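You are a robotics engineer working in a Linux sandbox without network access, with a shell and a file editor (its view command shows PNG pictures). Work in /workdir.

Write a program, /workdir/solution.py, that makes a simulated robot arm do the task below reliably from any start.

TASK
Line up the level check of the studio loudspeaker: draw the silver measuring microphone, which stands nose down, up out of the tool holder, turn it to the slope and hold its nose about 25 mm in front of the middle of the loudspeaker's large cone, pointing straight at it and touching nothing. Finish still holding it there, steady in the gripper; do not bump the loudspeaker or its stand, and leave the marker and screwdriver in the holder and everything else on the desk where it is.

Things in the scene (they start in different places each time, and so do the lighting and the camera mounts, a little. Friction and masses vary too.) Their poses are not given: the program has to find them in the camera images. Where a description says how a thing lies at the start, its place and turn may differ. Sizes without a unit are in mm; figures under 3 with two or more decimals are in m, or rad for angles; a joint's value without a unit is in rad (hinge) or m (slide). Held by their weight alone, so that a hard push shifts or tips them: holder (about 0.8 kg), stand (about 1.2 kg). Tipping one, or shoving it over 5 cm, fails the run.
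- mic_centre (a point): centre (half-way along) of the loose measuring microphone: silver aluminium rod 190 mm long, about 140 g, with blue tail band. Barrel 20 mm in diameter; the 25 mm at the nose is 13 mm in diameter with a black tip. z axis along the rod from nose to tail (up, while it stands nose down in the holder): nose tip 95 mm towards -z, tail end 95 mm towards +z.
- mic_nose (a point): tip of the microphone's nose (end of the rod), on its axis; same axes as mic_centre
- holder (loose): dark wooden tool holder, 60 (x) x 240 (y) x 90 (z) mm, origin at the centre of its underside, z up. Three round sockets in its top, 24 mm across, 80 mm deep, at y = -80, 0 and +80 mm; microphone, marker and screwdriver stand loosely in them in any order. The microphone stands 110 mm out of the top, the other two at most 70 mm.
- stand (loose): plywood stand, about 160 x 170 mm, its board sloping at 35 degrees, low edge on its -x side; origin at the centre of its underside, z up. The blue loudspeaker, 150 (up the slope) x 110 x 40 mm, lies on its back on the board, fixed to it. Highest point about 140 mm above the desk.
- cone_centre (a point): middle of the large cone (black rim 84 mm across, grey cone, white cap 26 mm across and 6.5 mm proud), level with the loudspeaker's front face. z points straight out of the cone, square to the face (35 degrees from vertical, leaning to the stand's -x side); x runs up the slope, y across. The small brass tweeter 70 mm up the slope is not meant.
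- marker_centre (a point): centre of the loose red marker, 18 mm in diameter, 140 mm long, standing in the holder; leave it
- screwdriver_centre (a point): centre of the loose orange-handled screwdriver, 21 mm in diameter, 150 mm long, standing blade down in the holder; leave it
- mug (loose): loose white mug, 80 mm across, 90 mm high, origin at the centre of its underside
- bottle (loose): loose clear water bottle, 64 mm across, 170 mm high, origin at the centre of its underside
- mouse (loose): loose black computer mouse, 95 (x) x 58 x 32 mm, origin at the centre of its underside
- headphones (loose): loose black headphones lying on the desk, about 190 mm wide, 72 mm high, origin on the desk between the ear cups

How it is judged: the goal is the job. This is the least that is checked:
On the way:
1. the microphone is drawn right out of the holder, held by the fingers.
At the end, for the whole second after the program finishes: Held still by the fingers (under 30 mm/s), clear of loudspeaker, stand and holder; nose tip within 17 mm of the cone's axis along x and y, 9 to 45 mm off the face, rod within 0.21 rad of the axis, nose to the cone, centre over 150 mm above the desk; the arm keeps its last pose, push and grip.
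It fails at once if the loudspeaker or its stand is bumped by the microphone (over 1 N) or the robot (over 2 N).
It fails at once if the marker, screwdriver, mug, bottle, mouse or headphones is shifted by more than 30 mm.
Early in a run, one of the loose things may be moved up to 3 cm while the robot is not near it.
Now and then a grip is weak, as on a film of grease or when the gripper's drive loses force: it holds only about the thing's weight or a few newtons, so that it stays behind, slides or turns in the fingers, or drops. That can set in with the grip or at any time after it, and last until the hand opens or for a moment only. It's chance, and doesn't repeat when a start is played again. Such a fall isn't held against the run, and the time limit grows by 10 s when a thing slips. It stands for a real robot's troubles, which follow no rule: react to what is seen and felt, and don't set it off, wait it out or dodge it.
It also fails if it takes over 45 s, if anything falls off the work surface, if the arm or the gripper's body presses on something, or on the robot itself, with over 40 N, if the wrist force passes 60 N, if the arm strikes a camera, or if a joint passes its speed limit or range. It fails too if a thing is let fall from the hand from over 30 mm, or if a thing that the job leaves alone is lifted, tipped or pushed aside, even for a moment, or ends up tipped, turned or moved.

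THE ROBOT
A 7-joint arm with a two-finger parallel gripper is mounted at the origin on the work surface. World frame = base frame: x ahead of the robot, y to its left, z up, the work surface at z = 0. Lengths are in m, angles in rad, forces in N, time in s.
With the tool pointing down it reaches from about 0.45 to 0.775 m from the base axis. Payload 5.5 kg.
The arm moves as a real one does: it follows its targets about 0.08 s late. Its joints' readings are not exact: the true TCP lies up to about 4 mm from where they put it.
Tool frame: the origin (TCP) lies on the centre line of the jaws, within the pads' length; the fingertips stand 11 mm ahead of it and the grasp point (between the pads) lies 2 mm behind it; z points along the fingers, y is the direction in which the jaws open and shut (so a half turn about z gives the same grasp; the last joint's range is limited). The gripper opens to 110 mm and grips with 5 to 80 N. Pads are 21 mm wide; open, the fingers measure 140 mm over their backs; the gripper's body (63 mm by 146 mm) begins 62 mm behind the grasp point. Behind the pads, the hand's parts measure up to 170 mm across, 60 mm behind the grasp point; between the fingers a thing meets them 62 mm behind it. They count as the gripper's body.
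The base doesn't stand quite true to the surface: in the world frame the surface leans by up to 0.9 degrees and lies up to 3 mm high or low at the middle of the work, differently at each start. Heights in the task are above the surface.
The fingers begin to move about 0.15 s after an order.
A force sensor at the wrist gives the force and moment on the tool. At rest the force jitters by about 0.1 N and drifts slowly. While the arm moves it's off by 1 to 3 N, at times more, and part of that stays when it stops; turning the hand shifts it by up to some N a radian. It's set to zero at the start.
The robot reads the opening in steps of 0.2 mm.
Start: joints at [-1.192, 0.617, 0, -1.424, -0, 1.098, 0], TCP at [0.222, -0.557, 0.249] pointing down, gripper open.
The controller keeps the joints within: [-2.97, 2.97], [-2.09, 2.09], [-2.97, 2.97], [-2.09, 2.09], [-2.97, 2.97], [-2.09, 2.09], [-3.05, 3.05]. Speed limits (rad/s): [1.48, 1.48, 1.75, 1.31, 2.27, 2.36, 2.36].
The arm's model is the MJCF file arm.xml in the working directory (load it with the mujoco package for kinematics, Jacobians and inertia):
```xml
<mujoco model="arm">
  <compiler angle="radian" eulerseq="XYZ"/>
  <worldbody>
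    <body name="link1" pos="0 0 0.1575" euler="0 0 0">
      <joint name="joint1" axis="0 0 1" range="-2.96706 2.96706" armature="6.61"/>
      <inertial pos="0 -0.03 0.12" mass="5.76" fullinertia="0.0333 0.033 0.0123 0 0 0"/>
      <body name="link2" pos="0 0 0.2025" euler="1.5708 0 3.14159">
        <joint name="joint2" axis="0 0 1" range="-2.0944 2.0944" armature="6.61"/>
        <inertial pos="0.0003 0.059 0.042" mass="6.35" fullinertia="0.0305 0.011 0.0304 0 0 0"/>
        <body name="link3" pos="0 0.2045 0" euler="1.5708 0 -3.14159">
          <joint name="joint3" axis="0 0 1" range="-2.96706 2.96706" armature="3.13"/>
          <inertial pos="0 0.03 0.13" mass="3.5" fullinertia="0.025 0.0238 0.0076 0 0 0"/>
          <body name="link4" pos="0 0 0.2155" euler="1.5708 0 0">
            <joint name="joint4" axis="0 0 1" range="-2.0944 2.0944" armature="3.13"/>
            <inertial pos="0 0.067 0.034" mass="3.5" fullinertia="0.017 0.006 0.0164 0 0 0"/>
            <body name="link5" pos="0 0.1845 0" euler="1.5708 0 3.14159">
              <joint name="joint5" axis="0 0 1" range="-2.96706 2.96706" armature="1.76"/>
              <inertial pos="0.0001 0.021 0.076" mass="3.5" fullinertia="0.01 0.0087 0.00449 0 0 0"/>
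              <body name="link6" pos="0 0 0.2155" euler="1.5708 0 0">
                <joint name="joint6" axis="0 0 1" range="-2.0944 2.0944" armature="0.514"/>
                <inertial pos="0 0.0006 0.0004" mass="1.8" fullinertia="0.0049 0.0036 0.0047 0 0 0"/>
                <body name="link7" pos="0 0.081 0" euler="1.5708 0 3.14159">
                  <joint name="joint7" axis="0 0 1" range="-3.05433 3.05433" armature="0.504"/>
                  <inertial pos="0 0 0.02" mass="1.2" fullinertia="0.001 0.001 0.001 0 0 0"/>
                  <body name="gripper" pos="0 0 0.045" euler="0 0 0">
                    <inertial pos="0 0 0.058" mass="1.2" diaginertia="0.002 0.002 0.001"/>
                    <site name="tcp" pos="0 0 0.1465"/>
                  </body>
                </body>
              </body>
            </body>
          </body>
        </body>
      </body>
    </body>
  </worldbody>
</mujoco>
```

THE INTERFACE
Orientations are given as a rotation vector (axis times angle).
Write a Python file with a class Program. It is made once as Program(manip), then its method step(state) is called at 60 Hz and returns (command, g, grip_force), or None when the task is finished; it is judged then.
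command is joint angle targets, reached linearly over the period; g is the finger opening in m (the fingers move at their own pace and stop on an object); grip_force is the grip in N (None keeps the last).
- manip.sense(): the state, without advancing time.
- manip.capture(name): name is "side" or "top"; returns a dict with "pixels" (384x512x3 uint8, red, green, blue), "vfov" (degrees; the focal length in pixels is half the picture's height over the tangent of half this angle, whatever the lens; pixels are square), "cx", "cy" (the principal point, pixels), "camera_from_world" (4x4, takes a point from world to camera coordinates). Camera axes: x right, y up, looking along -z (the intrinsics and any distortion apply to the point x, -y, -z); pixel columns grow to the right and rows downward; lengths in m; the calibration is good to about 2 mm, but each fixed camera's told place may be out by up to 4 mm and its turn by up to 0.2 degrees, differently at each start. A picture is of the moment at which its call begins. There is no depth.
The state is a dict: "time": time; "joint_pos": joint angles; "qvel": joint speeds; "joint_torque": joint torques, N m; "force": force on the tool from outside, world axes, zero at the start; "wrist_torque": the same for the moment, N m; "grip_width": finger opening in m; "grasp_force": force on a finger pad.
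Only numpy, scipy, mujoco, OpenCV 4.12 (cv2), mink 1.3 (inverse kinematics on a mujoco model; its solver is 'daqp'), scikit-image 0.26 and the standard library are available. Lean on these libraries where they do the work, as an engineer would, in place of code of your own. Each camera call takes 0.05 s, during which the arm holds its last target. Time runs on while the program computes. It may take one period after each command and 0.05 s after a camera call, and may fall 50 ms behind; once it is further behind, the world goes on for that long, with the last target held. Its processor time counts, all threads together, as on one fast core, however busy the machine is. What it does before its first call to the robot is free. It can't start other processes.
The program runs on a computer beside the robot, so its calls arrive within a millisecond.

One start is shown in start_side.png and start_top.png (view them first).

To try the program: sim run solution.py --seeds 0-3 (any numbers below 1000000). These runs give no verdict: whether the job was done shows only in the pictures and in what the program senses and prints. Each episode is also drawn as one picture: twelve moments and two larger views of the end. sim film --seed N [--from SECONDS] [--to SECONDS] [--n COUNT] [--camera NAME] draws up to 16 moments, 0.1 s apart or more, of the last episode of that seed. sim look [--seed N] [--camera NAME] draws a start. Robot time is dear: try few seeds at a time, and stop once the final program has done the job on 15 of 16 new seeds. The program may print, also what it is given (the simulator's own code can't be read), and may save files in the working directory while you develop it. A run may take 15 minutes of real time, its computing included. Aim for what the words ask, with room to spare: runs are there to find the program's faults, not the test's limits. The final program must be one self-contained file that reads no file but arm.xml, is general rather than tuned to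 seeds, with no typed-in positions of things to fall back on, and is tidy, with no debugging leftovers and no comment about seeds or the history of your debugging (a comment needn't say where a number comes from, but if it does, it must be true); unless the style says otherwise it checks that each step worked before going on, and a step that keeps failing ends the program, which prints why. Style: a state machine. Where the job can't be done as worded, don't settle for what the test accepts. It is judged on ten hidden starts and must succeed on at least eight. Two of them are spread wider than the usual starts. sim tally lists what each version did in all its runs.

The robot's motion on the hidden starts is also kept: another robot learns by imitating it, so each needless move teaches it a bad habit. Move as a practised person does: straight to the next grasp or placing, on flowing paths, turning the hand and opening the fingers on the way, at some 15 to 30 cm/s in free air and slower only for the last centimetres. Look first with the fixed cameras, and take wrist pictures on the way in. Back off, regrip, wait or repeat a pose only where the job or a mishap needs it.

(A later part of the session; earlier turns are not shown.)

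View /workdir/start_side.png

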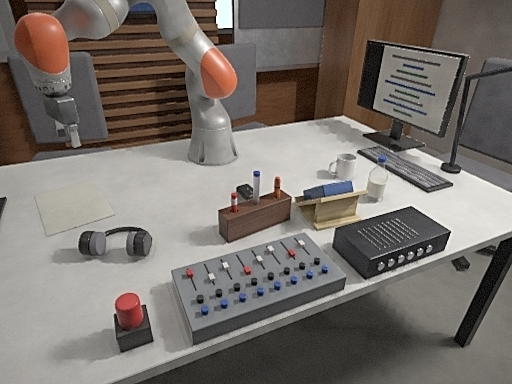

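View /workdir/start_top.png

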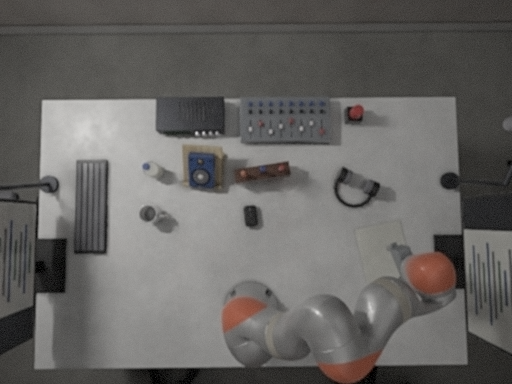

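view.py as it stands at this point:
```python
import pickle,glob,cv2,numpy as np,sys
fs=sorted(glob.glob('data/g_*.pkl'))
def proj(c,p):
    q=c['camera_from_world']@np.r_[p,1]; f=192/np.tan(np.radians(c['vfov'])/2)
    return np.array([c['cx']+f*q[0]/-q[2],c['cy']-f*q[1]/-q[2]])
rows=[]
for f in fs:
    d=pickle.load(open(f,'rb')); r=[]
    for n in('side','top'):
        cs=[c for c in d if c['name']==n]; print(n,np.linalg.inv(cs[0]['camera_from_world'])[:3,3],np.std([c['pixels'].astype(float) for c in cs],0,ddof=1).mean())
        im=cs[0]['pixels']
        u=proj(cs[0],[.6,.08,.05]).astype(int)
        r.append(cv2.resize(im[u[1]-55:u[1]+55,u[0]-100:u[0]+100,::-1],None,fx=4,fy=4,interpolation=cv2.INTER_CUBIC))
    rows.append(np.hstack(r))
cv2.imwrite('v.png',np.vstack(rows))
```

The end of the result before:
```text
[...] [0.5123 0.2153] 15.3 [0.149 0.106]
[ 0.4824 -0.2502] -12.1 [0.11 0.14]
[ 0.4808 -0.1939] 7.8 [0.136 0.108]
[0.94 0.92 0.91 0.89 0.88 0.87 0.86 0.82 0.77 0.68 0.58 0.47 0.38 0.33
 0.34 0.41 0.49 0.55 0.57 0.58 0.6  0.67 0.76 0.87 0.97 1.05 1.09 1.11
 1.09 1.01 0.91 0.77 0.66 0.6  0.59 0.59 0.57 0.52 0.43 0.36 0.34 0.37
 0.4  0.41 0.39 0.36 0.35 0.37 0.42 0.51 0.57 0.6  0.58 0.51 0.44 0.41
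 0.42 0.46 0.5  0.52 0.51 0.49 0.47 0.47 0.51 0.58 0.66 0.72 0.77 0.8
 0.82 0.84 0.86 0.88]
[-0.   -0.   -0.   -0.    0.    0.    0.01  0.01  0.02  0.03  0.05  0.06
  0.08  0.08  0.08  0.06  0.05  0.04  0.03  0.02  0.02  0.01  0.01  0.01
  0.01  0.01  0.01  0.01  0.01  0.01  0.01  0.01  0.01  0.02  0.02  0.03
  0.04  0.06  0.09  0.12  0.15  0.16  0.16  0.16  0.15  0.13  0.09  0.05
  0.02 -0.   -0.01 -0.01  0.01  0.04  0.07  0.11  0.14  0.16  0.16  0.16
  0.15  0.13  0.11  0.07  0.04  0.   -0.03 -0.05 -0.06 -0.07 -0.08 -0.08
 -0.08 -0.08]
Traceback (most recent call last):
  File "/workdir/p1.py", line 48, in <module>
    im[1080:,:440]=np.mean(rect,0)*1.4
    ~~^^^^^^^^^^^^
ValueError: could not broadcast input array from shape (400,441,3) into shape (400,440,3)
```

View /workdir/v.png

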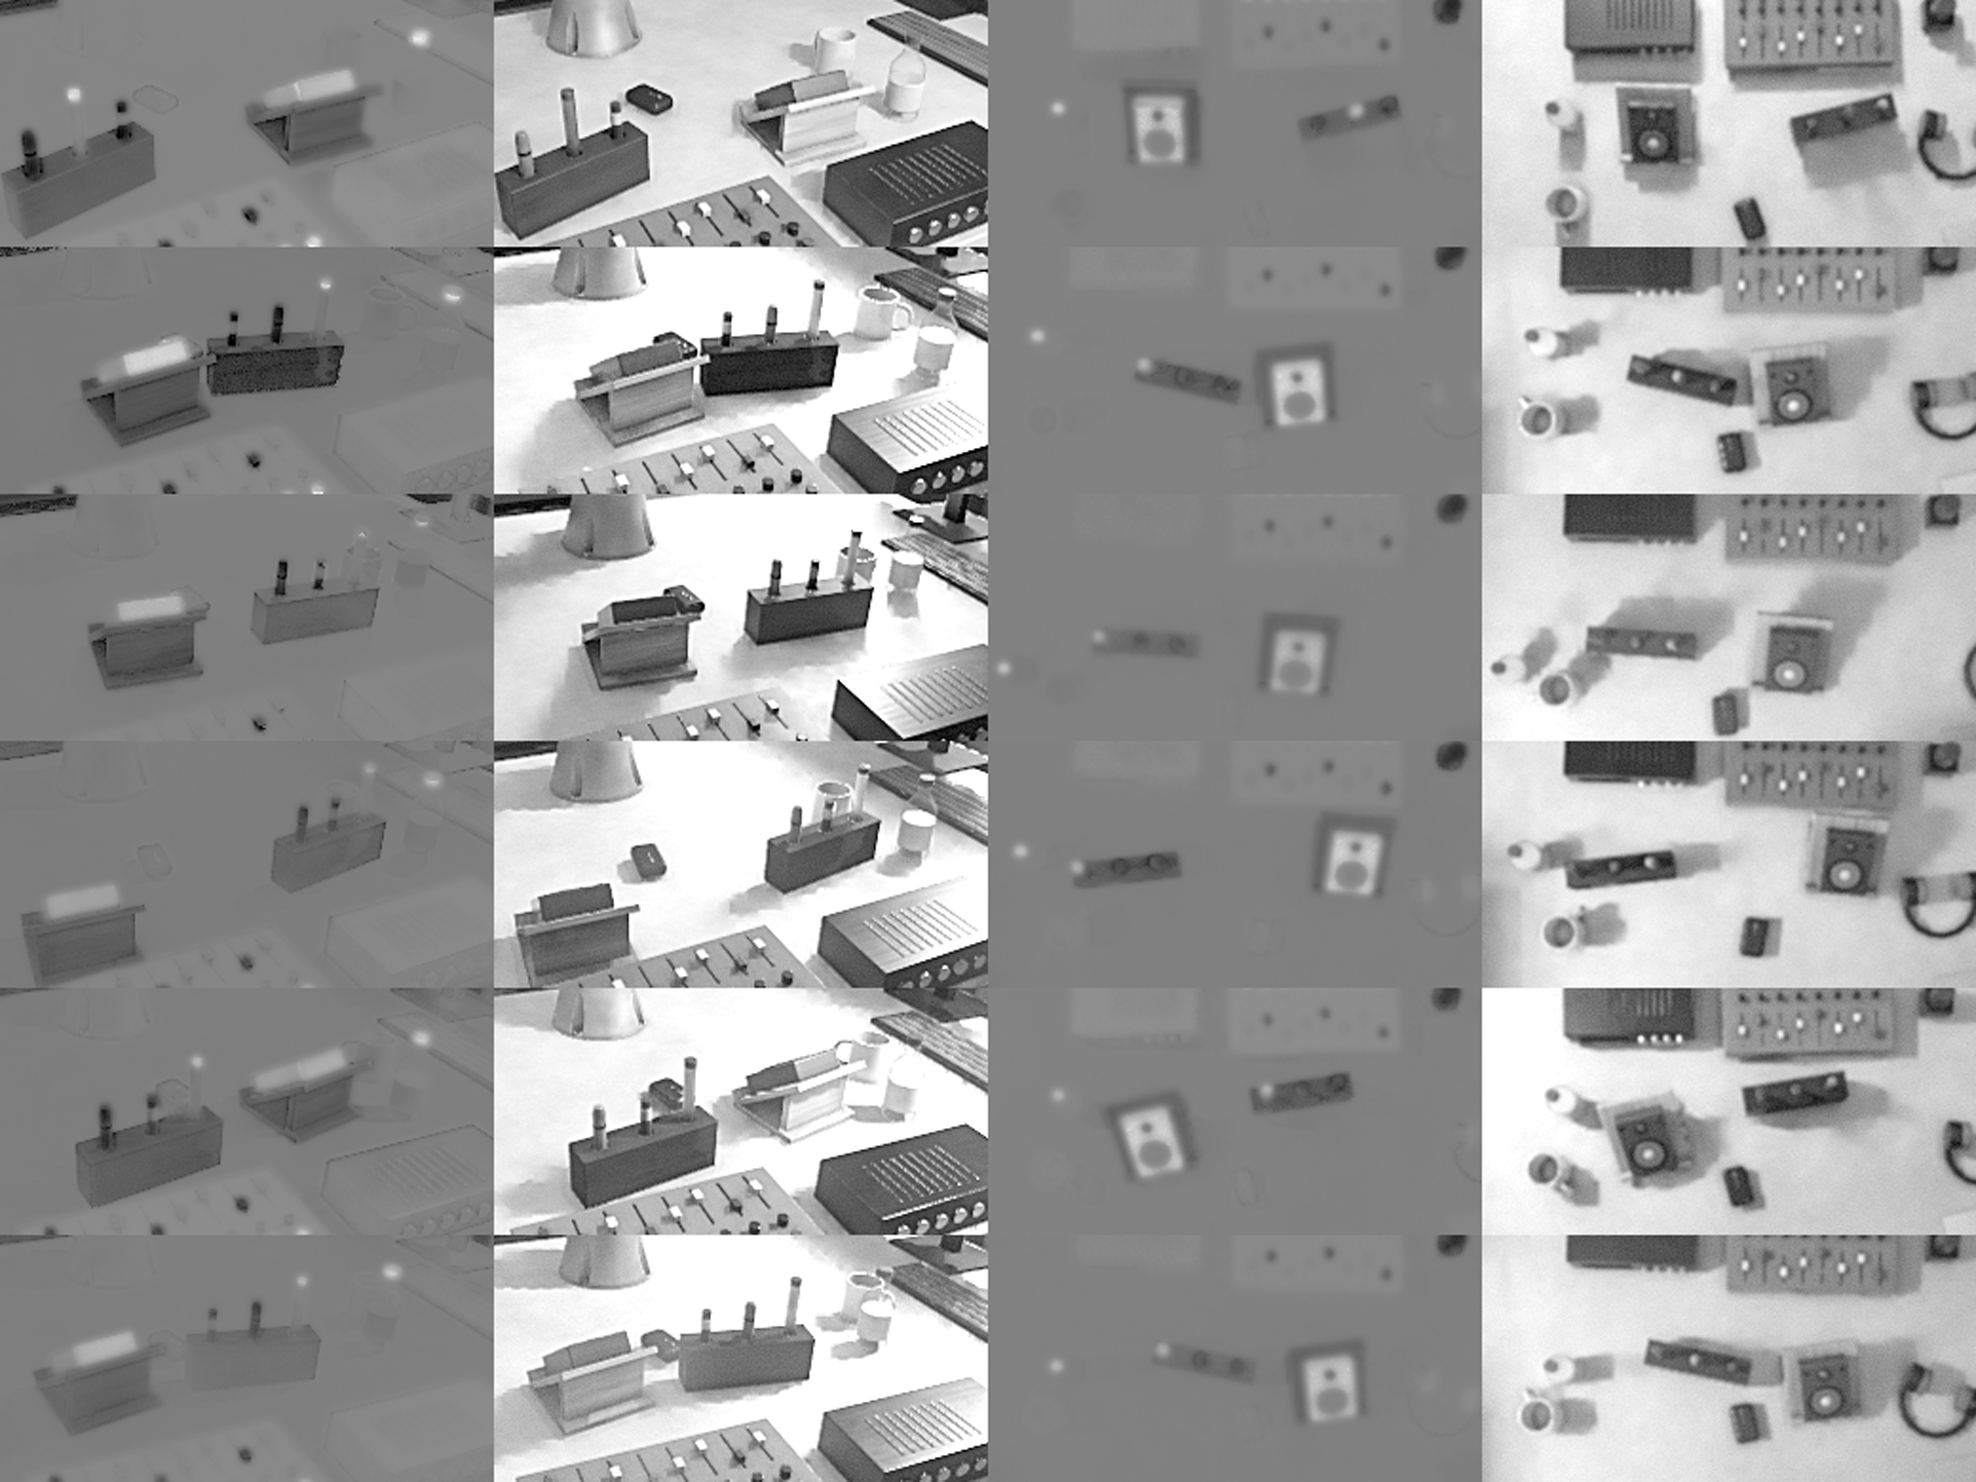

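```bash
cd /workdir; sed -i 's/:440\]/:441]/' p1.py; python p1.py >/dev/null
```

View /workdir/v.png

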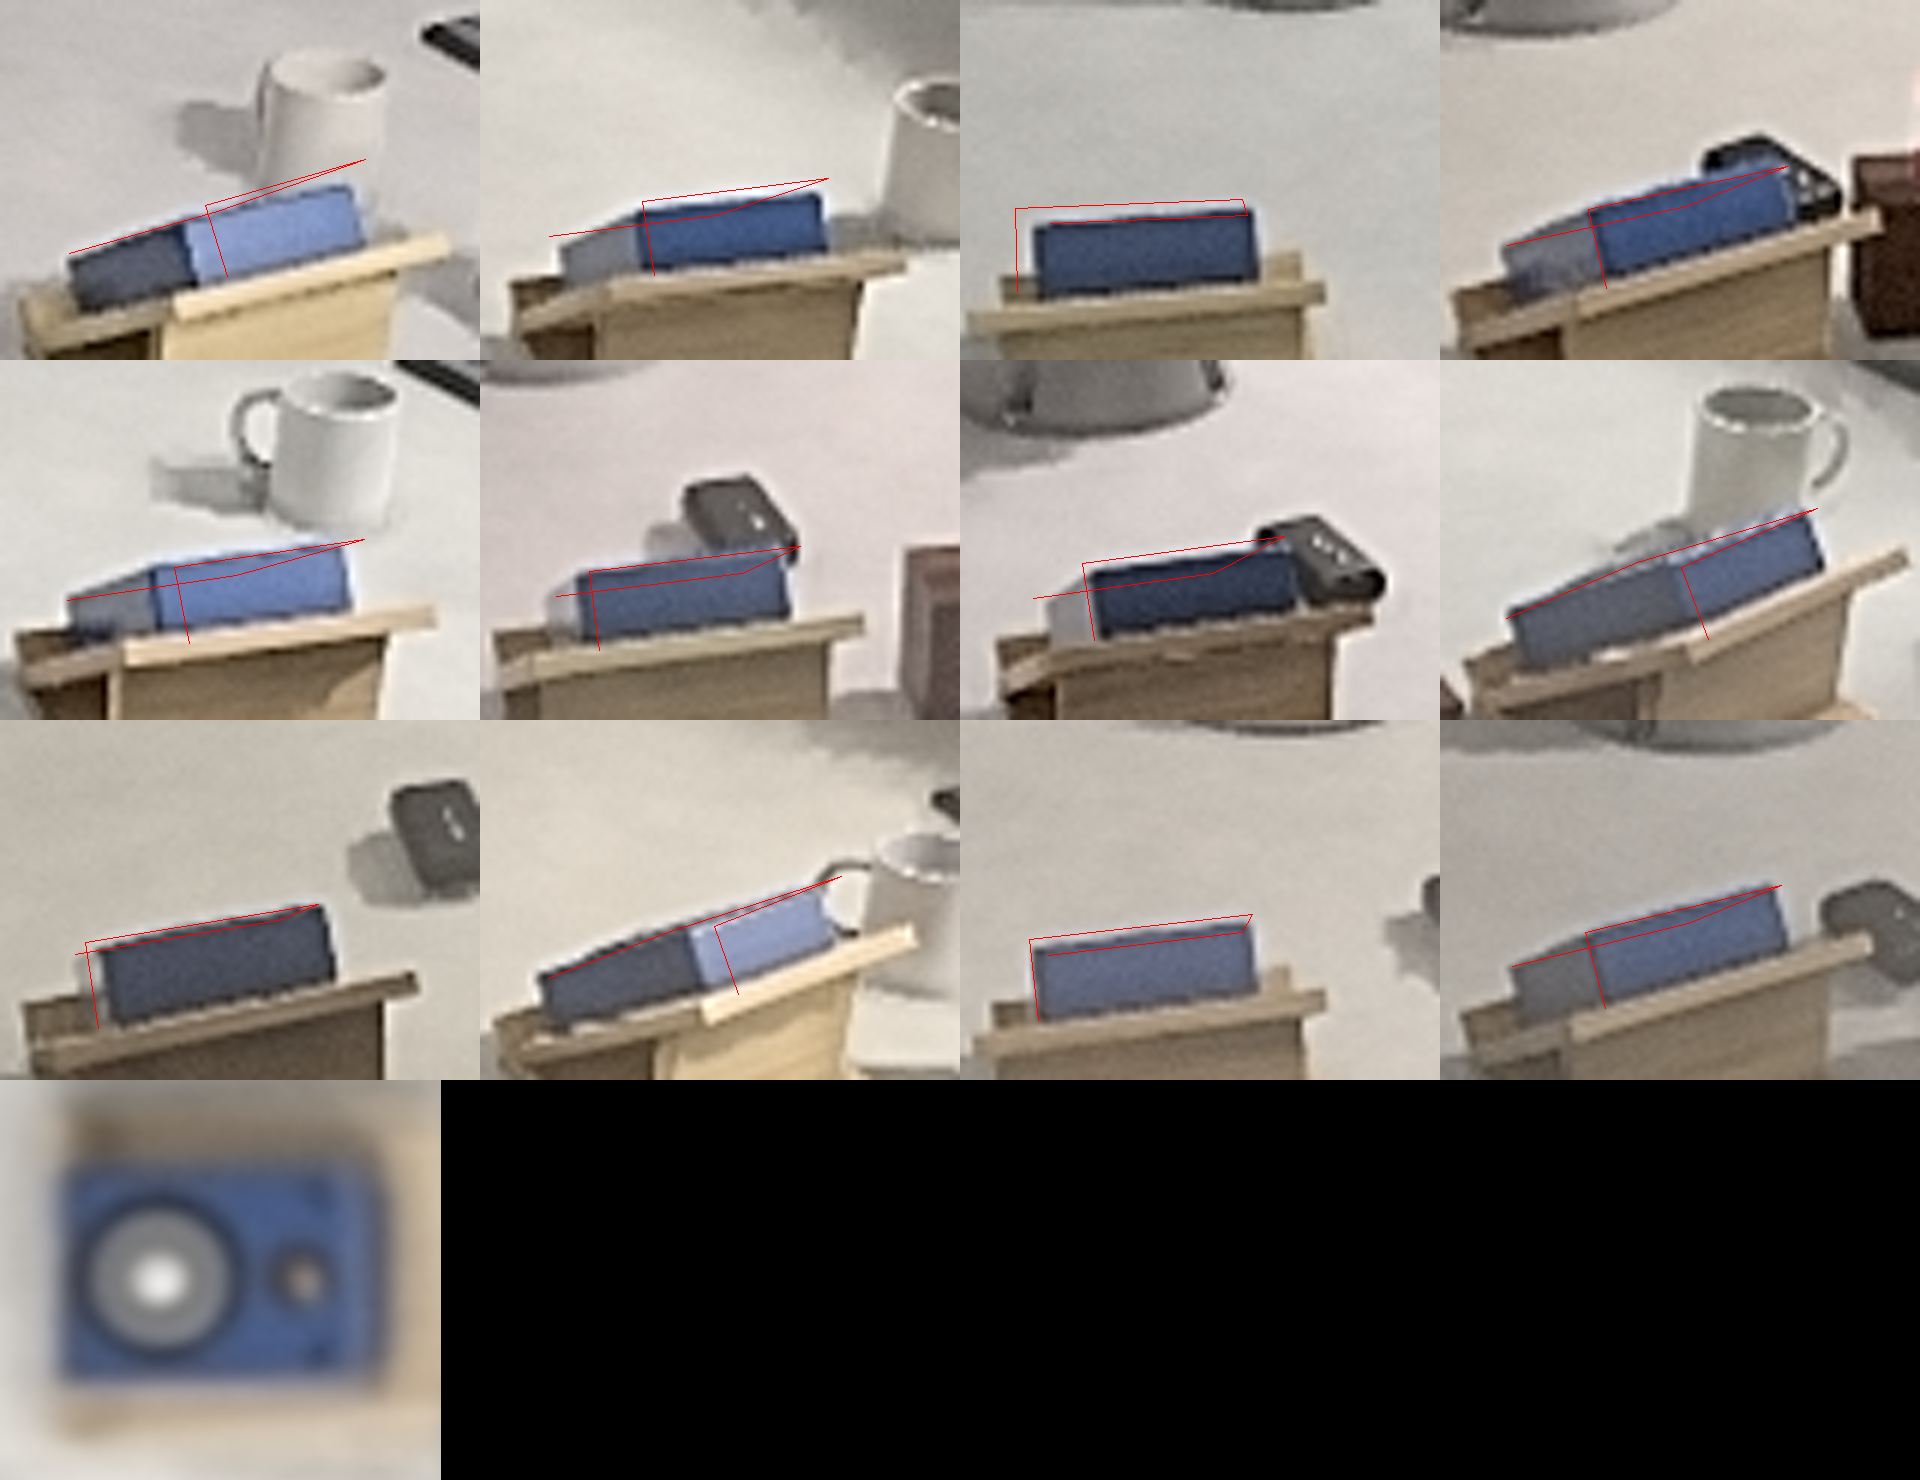

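```bash
cd /workdir; mkdir -p src; cat > src/a_head.py <<'E'
"""Draw the measuring microphone from its holder and hold it before the loudspeaker's cone.

Two fixed cameras locate holder, microphone and loudspeaker by fitting their known shapes.
The hand grips the rod at a slant, chosen so that both the holder and the final pose are
within reach. The side camera then watches how the rod sits in the fingers.
"""
from collections import namedtuple

import cv2
import mink
import mujoco
import numpy as np
from scipy.spatial.transform import Rotation

cv2.setNumThreads(1)

PERIOD = 1 / 60
UP = np.array([0.0, 0.0, 1.0])

# The things (m, rad)
MIC_LENGTH, MIC_RADIUS = 0.190, 0.010
NOSE_LENGTH, NOSE_RADIUS = 0.025, 0.0065
BAND_CENTRE = 0.006                      # middle of the blue band, from the tail
HOLDER_SIZE = np.array([0.060, 0.240, 0.090])
SOCKETS, SOCKET_FLOOR = (-0.080, 0.0, 0.080), 0.010
SOCKET_PIVOT = 0.062                     # height at which a leaning rod crosses the socket's axis
TOOL_HEIGHT, BOTTLE_HEIGHT = 0.160, 0.170
SLOPE = np.radians(35)
CONE_HEIGHT = 0.082                      # above the desk
SPEAKER_BOX = np.array([[-0.048, -0.055, -0.040], [0.102, 0.055, 0.0]])   # in the cone's frame
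STAND_BOX = np.array([[-0.062, -0.085, -0.052], [0.125, 0.085, -0.030]])  # its board, likewise
WORK_AREA = np.array([[0.25, -0.50], [0.78, 0.50]])


class Failure(Exception):
    """A step cannot be completed."""


def unit(v):
    return v / np.linalg.norm(v, axis=-1, keepdims=True)


def turn(rotvec):
    return Rotation.from_rotvec(rotvec).as_matrix()


def rotvec(matrix):
    return Rotation.from_matrix(matrix).as_rotvec()


def grid(*axes):
    return np.stack(np.meshgrid(*axes, indexing="ij"), -1).reshape(-1, len(axes))


class Pose(namedtuple("Pose", "p R")):
    """Position and rotation matrix of a frame."""

    def to_world(self, points):
        return self.p + points @ self.R.T

    def to_local(self, points):
        return (points - self.p) @ self.R

    def shifted(self, offset):
        return Pose(self.p + offset, self.R)


def fit(residuals, start, free, rounds=3):
    """A few Gauss-Newton rounds on the parameters listed in `free`: a bounded, short time."""
    x = start.copy()
    for _ in range(rounds):
        r = residuals(x)
        jacobian = np.stack([residuals(x + 1e-5 * np.eye(len(x))[i]) - r for i in free], 1) / 1e-5
        x[free] -= np.linalg.lstsq(jacobian, r, rcond=None)[0]
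    return x

E
cat > src/b_vision.py <<'E'

# ---------------------------------------------------------------- pictures

class Picture:
    """One camera picture, balanced on the desk's colour, with its projection."""

    def __init__(self, shot, name, arm_spheres):
        self.name, self.arm_spheres = name, arm_spheres
        view = np.asarray(shot["camera_from_world"])
        self.R = view[:3, :3]
        self.eye = -self.R.T @ view[:3, 3]
        self.focal = shot["pixels"].shape[0] / 2 / np.tan(np.radians(shot["vfov"]) / 2)
        self.centre = np.array([shot["cx"], shot["cy"]])
        rgb = shot["pixels"].astype(np.float32)
        desk = self.project(grid(*np.linspace(*WORK_AREA, 25).T, [0.0]))
        white = np.median(self.sample(rgb, desk), axis=0)
        r, g, b = (channel / level for channel, level in zip(cv2.split(rgb), white))
        self.grey = 0.3 * r + 0.55 * g + 0.15 * b
        total = r + b + 0.3
        self.blue = (b - r) / total
        self.band = (b - g) / total
        self.brown = np.minimum(r - b, 2 * (r + b - 2 * g)) / total

    def project(self, points):
        local = (points - self.eye) @ self.R.T
        return self.centre + self.focal * local[..., :2] * [1, -1] / -local[..., 2:]

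    def on_level(self, pixels, height):
        """Where the pixels' rays meet a horizontal plane."""
        ray = (pixels - self.centre) / self.focal * [1, -1]
        ray = np.concatenate([ray, -np.ones_like(ray[..., :1])], -1) @ self.R
        return self.eye + ray * (height - self.eye[2]) / ray[..., 2:]

    @staticmethod
    def sample(image, pixels):
        rows = pixels.reshape(-1, pixels.shape[-2], 2).astype(np.float32)
        values = cv2.remap(image, rows, None, cv2.INTER_LINEAR, borderMode=cv2.BORDER_REPLICATE)
        return values.reshape(pixels.shape[:-1] + image.shape[2:])

    def sees(self, points):
        """Which points the arm does not hide."""
        rays, centres = unit(points - self.eye), self.arm_spheres[:, :3] - self.eye
        along = rays @ centres.T
        across = (centres ** 2).sum(1) - along ** 2
        nearer = along < np.linalg.norm(points - self.eye, axis=1)[:, None]
        return ~((across < self.arm_spheres[:, 3] ** 2) & nearer).any(1)

    def blobs(self, mask, height, min_pixels):
        """Connected patches of the work area, as points on a level, largest first."""
        count, labels, stats, centres = cv2.connectedComponentsWithStats(mask.astype(np.uint8))
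        places = self.on_level(centres, height)[:, :2]
        inside = ((places > WORK_AREA[0]) & (places < WORK_AREA[1])).all(1)
        chosen = [i for i in np.argsort(-stats[:, 4]) if i and inside[i] and stats[i, 4] >= min_pixels]
        patches = []
        for i in chosen:
            u, v, w, h = stats[i, :4]
            pixels = np.argwhere(labels[v:v + h, u:u + w] == i)[:, ::-1] + [u, v]
            patches.append(self.on_level(pixels, height))
        return patches

    def band_near(self, pixel, reach):
        """Centre and strength of the bluest spot near a pixel."""
        steps = np.arange(-reach, reach + 0.1, 0.5)
        window = pixel + grid(steps, steps)
        values = self.sample(self.band, window)
        strength, peak = values.max(), window[values.argmax()]
        window = peak + grid(*[np.arange(-4.5, 4.6, 0.5)] * 2)
        weight = np.maximum(self.sample(self.band, window) - 0.4 * strength, 1e-9)
        return weight @ window / weight.sum(), strength

    def edge_offsets(self, image, pixels, normals, reach):
        """Distance along each normal to the steepest rise of the image, and that rise."""
        steps = np.arange(-reach - 1.0, reach + 1.1, 0.5)
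        profile = self.sample(image, pixels[:, None] + steps[:, None] * normals[:, None])
        rise = profile[:, 4:] - profile[:, :-4]
        rows, best = np.arange(len(rise)), rise[:, 1:-1].argmax(1) + 1
        before, peak, after = (rise[rows, best + k] for k in (-1, 0, 1))
        fine = np.clip((before - after) / np.minimum(2 * (before + after - 2 * peak), -1e-6), -1, 1)
        return steps[best + 2] + 0.5 * fine, peak


def box_outline(picture, pose, box):
    """Points on a box's silhouette, in its own frame, and their outward normals in the picture."""
    corners = grid(*box.T)
    pixels = picture.project(pose.to_world(corners))
    hull = cv2.convexHull(pixels.astype(np.float32), returnPoints=False).ravel()
    points, normals = [], []
    for a, b in zip(hull, np.roll(hull, -1)):
        side = pixels[b] - pixels[a]
        count = int(np.linalg.norm(side) / 2.5)
        share = (np.arange(1, count - 1) + 0.5) / max(count, 1)
        points.append(corners[a] + share[:, None] * (corners[b] - corners[a]))
        normals.append(np.tile(unit(np.array([side[1], -side[0]])), (len(share), 1)))
    return np.vstack(points), np.vstack(normals)


def box_distance(points, box):
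    return np.linalg.norm(np.maximum(np.maximum(box[0] - points, points - box[1]), 0), axis=-1)


# ---------------------------------------------------------------- the scene

Outline = namedtuple("Outline", "picture image points normals contrast")


class Scene:
    """Desk, holder, microphone and loudspeaker, fitted together with the cameras' small errors."""

    DESK, HOLDER, CONE, LEAN = [0, 1, 2], [7, 8, 9], [10, 11, 12], [13, 14]
    SHIFT = {"top": [3, 4], "side": [5, 6]}
    SPREAD = np.array([0.002, 0.008, 0.008, 0.8, 0.8, 0.85, 0.85] + [1.0] * 6 + [0.04, 0.04])

    def __init__(self, top, side):
        self.x = np.zeros(15)
        self.socket = 0.0
        self._find_speaker(top)
        self._find_holder(top)
        pictures = (top, side)
        for thing in (self.CONE, self.HOLDER):
            self.x = self._search(thing, pictures, 0.016)
        self._find_mic(top, side)
        self.x, support = self._refine(self.x, [self.CONE, self.HOLDER], pictures, list(range(15)))
        if min(support) < 0.5:
            raise Failure("holder or loudspeaker does not match its shape in the pictures")
        self.bottles = self._find_bottles(top)

    def desk_height(self, place, x=None):
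        x = self.x if x is None else x
        return x[0] + (place[..., :2] - WORK_AREA.mean(0)) @ x[1:3]

    def pose(self, thing, x=None):
        """Frame of the holder or of the cone."""
        x = self.x if x is None else x
        place, yaw = x[thing[:2]], x[thing[2]]
        height, slope = (CONE_HEIGHT, SLOPE) if thing is self.CONE else (0.0, 0.0)
        c, s, cs, ss = np.cos(yaw), np.sin(yaw), np.cos(slope), np.sin(slope)
        desk = np.array([[1, 0, -x[1]], [0, 1, -x[2]], [x[1], x[2], 1]])
        R = desk @ np.array([[c * cs, -s, -c * ss], [s * cs, c, -s * ss], [ss, 0, cs]])
        return Pose(np.array([*place, self.desk_height(place, x) + height]), R)

    def standing_mic(self, x=None):
        """Nose and nose-to-tail axis of the microphone in its socket."""
        x = self.x if x is None else x
        pivot = self.pose(self.HOLDER, x).to_world(np.array([0, self.socket, SOCKET_PIVOT]))
        axis = unit(np.array([*x[self.LEAN], 1.0]))
        return pivot - (SOCKET_PIVOT - SOCKET_FLOOR) * axis, axis

    def project(self, picture, points, x=None):
        x = self.x if x is None else x
        return picture.project(points) + x[self.SHIFT[picture.name]]

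    def recheck(self, thing, pictures, with_mic=False):
        """Look for a thing again. Returns how far it has moved, or None if it cannot be made out."""
        free = thing + (self.LEAN if with_mic else [])
        x, support = self._refine(self._search(thing, pictures, 0.04), [thing], pictures, free)
        if support[0] < 0.45:
            return None
        moved = np.linalg.norm((x - self.x)[thing] * [1, 1, 0.08])
        if moved < 0.005:
            return 0.0
        self.x = x
        return moved

    def _find_speaker(self, top):
        patches = top.blobs(top.blue > 0.08, CONE_HEIGHT + 0.015, 200)
        if not patches:
            raise Failure("the loudspeaker is not in the top picture")
        face = patches[0][:, :2]
        middle, _, angle = cv2.minAreaRect(face.astype(np.float32))
        yaws = np.radians(angle) + np.pi / 2 * np.arange(4)
        ups = np.stack([np.cos(yaws), np.sin(yaws)], 1)
        best = np.argmax(ups @ (face.mean(0) - middle))      # the cone leaves a hole in the lower half
        self.x[self.CONE] = [*(middle - 0.028 * ups[best]), yaws[best]]

    def _find_holder(self, top):
        mask = cv2.morphologyEx((top.brown > 0.025).astype(np.uint8), cv2.MORPH_CLOSE, np.ones((3, 3)))
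        stand = top.project(self.pose(self.CONE).to_world(grid(*STAND_BOX.T)))
        cv2.fillConvexPoly(mask, cv2.convexHull(stand.round().astype(np.int32)), 0)
        for patch in top.blobs(mask, HOLDER_SIZE[2], 250):
            middle, size, angle = cv2.minAreaRect(patch[:, :2].astype(np.float32))
            if 0.18 < max(size) < 0.30 and min(size) < 0.10:
                self.x[self.HOLDER] = [*middle, np.radians(angle + 90 * (size[0] > size[1]))]
                return
        raise Failure("the holder is not in the top picture")

    def _find_mic(self, top, side):
        strengths = []
        for self.socket in SOCKETS:
            band = self._band(self.x)
            strengths.append([p.band_near(self.project(p, band), 4)[1] for p in (top, side)])
        best = np.argmax(np.min(strengths, axis=1))
        if min(strengths[best]) < 0.03:
            raise Failure("no blue tail band over any socket of the holder")
        self.socket = SOCKETS[best]

    def _find_bottles(self, top):
        """Blue caps other than the microphone's band and the loudspeaker."""
        caps = [patch.mean(0) for patch in top.blobs(top.band > 0.04, BOTTLE_HEIGHT, 8)]
        others = np.array([self._band(self.x), self.pose(self.CONE).to_world(SPEAKER_BOX.mean(0))])
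        return [cap for cap in caps if (np.linalg.norm((others - cap)[:, :2], axis=1) > [0.03, 0.09]).all()]

    def _band(self, x):
        nose, axis = self.standing_mic(x)
        return nose + (MIC_LENGTH - BAND_CENTRE) * axis

    def _outlines(self, thing, pictures, x):
        """The thing's visible edges; each image given rises outwards across its edge."""
        pose, outlines = self.pose(thing, x), []
        for picture in pictures:
            if thing is self.HOLDER:
                box = HOLDER_SIZE * np.array([[-0.5, -0.5, 0], [0.5, 0.5, 1]])
                edges = [(picture.grey, *box_outline(picture, pose, box), 0.08)]
            elif picture.name == "side":
                points, normals = box_outline(picture, pose, SPEAKER_BOX)
                above_board = points[:, 2] > -0.022
                edges = [(picture.grey, points[above_board], normals[above_board], 0.08)]
            else:
                angles = np.linspace(0, 2 * np.pi, 24, endpoint=False)
                rim = 0.033 * np.stack([np.cos(angles), np.sin(angles), 0 * angles], 1)
                normals = unit(picture.project(pose.to_world(rim)) - picture.project(pose.p))
                edges = [(-picture.blue, *box_outline(picture, pose, SPEAKER_BOX), 0.03),
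                         (-picture.grey, rim, normals, 0.04)]
            for image, points, normals, contrast in edges:
                seen = picture.sees(pose.to_world(points))
                if seen.sum() > 3:
                    outlines.append(Outline(picture, image, points[seen], normals[seen], contrast))
        return outlines

    def _search(self, thing, pictures, reach):
        """Slide the thing over the desk to where most of its outline lies on edges."""
        steps = np.arange(-reach, reach + 1e-6, 0.004)
        offsets = grid(steps, steps, [0.0])
        score = -0.01 * np.linalg.norm(offsets, axis=1)
        for picture, image, points, normals, contrast in self._outlines(thing, pictures, self.x):
            pixels = self.project(picture, self.pose(thing).to_world(points[::2]) + offsets[:, None])
            rise = (picture.sample(image, pixels + 1.5 * normals[::2])
                    - picture.sample(image, pixels - 1.5 * normals[::2]))
            score += np.clip(rise / contrast, 0, 4).sum(1)
        x = self.x.copy()
        x[thing[:2]] += offsets[score.argmax(), :2]
        return x

    def _refine(self, x, things, pictures, free):
        """Fit to the edges and the tail band; also gives the share of each outline that matched."""
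        expected = self.x.copy()
        if self.DESK[0] in free:
            expected[:7] = 0
        support = [0.0] * len(things)
        for reach in (4, 3, 2, 1.5):
            matches, bands = [], []
            for k, thing in enumerate(things):
                pose, matched = self.pose(thing, x), [np.zeros(1)]
                for picture, image, points, normals, contrast in self._outlines(thing, pictures, x):
                    pixels = self.project(picture, pose.to_world(points), x)
                    offset, rise = picture.edge_offsets(image, pixels, normals, reach)
                    weight = (rise > contrast) / np.sqrt(1 + (2.5 * offset / reach) ** 2)
                    matches.append((k, picture, points, pixels + offset[:, None] * normals,
                                    normals * weight[:, None]))
                    matched.append((rise > contrast) & (np.abs(offset) < 1.2))
                support[k] = np.concatenate(matched).mean()
            if self.LEAN[0] in free:
                for picture in pictures:
                    band = self._band(x)
                    pixel, strength = picture.band_near(self.project(picture, band, x), 4)
                    if strength > 0.03 and picture.sees(band[None])[0]:
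                        bands.append((picture, pixel))

            def residuals(y):
                poses = [self.pose(thing, y) for thing in things]
                parts = [(y - expected) / self.SPREAD]
                parts += [((self.project(picture, poses[k].to_world(points), y) - found) * normals).sum(1)
                          for k, picture, points, found, normals in matches]
                parts += [(self.project(picture, self._band(y), y) - pixel) / 0.5 for picture, pixel in bands]
                return np.concatenate(parts)

            x = fit(residuals, x, free, rounds=1)
        return x, support

E
cat > t_scene.py <<'E'
import pickle,glob,time,sys
exec(open('src/a_head.py').read()+open('src/b_vision.py').read())
np.set_printoptions(precision=3,suppress=True,linewidth=200)
crops=[];X=[];RS=[]
for f in sorted(glob.glob('data/g_*.pkl')):
    d=pickle.load(open(f,'rb'));t=time.process_time()
    sp=np.array([[0,0,0,.01]]);side,top=Picture(d[0],'side',sp),Picture(d[1],'top',sp);t1=time.process_time()
    s=Scene(top,side);t2=time.process_time();X.append(s.x.copy())
    side2,top2=Picture(d[2],'side',sp),Picture(d[3],'top',sp)
    out=[]
    for th in (s.CONE,s.HOLDER):
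        x0=s.x.copy();s.x[th]+=[.02,-.022,.05];t3=time.process_time();s.recheck(th,[side2]);t4=time.process_time();out.append((s.x-x0)[th]*[1e3,1e3,57]);s.x=x0
    print(s.x*np.r_[1e3,np.ones(14)],s.socket,len(s.bottles),'%.0f %.0f %.0f'%((t1-t)*1e3,(t2-t1)*1e3,(t4-t3)*1e3),np.round(out,1).ravel())
    for p in(side,top):
        c=p.project((s.pose(s.CONE).p+s.pose(s.HOLDER).p)/2+[0,0,.05]).astype(int)-[110,45]
        im=cv2.resize(d[p is top]['pixels'][c[1]:c[1]+90,c[0]:c[0]+220],None,fx=4,fy=4,interpolation=cv2.INTER_CUBIC)
        for th in(s.CONE,s.HOLDER):
            for o in s._outlines(th,[p],s.x):
                px=s.project(p,s.pose(th).to_world(o.points))
                for u in px: cv2.circle(im,((u-c+.5)*4).astype(int),1,(0,255,0),-1)
        n,a=s.standing_mic()
        cv2.polylines(im,[((s.project(p,np.array([n+.08*a,n+.19*a]))-c+.5)*4).astype(np.int32)],False,(255,255,0))
        crops.append(im)
print(np.mean(X,0)[:7]*np.r_[1e3,np.ones(6)],np.std(X,0)[:7]*np.r_[1e3,np.ones(6)])
cv2.imwrite('v.png',np.vstack([np.hstack(crops[i:i+2]) for i in (0,4,6,12,18)])[...,::-1])
E
python t_scene.py
```

View /workdir/v.png

```text
[-1.94  -0.     0.003 -0.607  0.142 -0.382  0.901  0.603 -0.23   0.224  0.553  0.206 -0.023  0.012  0.003] 0.0 1 9 29 5 [ 0.6 -2.5 -1.5  0.1 -0.  -0. ]
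[-1.893  0.002  0.001  0.917 -0.235  0.526  0.692  0.643 -0.19   0.043  0.494  0.159  6.114 -0.007 -0.002] 0.0 1 7 27 4 [ 0.4 -1.   0.3 -0.1  0.1  0.3]
[-1.602  0.003  0.008  0.516 -0.309  0.283  0.328  0.631  0.122  2.944  0.497 -0.241  6.064  0.01  -0.012] -0.08 1 6 28 4 [ 0.8  1.7 -0.7 -0.5  0.5  0.3]
[ 0.152  0.005  0.007  0.102 -1.232 -0.384 -0.779  0.572  0.132  2.899  0.512 -0.119  0.069  0.009 -0.003] -0.08 1 3 27 4 [  2.5 -31.6   8.7  -1.1   0.9   0.4]
[-1.249  0.007  0.011  0.02  -0.34  -0.066  0.4    0.497 -0.22   3.036  0.575  0.201  6.05   0.005 -0.015] 0.08 0 3 28 4 [-0.8 -1.2  0.1  0.1 -0.1  0.2]
[-0.488  0.004  0.    -0.342 -0.792 -0.514 -0.143  0.623  0.138  2.926  0.531 -0.111  6.082  0.008  0.008] -0.08 1 3 29 4 [ -5.3 -31.6   3.2  -0.2   0.1   0.2]
[-1.5    0.003  0.002  0.874 -0.298  0.588  0.216  0.541  0.231  3.081  0.472 -0.109  6.166  0.015 -0.005] -0.08 0 3 27 3 [ -0.1 -29.7   4.3  -1.5   2.    0.3]
[-0.251  0.003  0.002  0.391 -0.769  0.021 -0.299  0.617 -0.089  3.013  0.572  0.19   0.11  -0.001 -0.014] 0.0 1 3 26 4 [-3.1  1.8 -3.5  0.   0.2  0.5]
[-0.52   0.005 -0.003  0.273 -0.235  0.142 -0.027  0.573  0.268  0.149  0.571 -0.242  6.193  0.011  0.007] 0.08 1 3 30 4 [-0.  -0.7  0.7  0.3 -0.   0.3]
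[-0.916 -0.004  0.005 -0.215 -0.822 -0.57  -0.13   0.641 -0.122  0.141  0.506  0.213  0.251  0.016  0.006] 0.08 1 5 29 4 [-1.3 -3.3 -1.1 -0.  -0.   0.1]
[-1.277  0.007 -0.004  0.187 -0.064  0.099  0.537  0.557  0.269  2.915  0.481 -0.251  6.075 -0.011  0.008] 0.08 1 3 26 3 [-0.5 -2.9  1.9  0.1  0.   0.2]
[ 0.124  0.007  0.008  0.123 -0.806 -0.153 -0.65   0.56   0.099  2.963  0.476 -0.196  0.137  0.007  0.002] -0.08 1 3 24 4 [ 0.6 -1.   0.5 -0.2  0.  -0. ]
[-0.947  0.003  0.003  0.187 -0.48  -0.034  0.087] [0.71  0.003 0.004 0.435 0.38  0.369 0.496]
```

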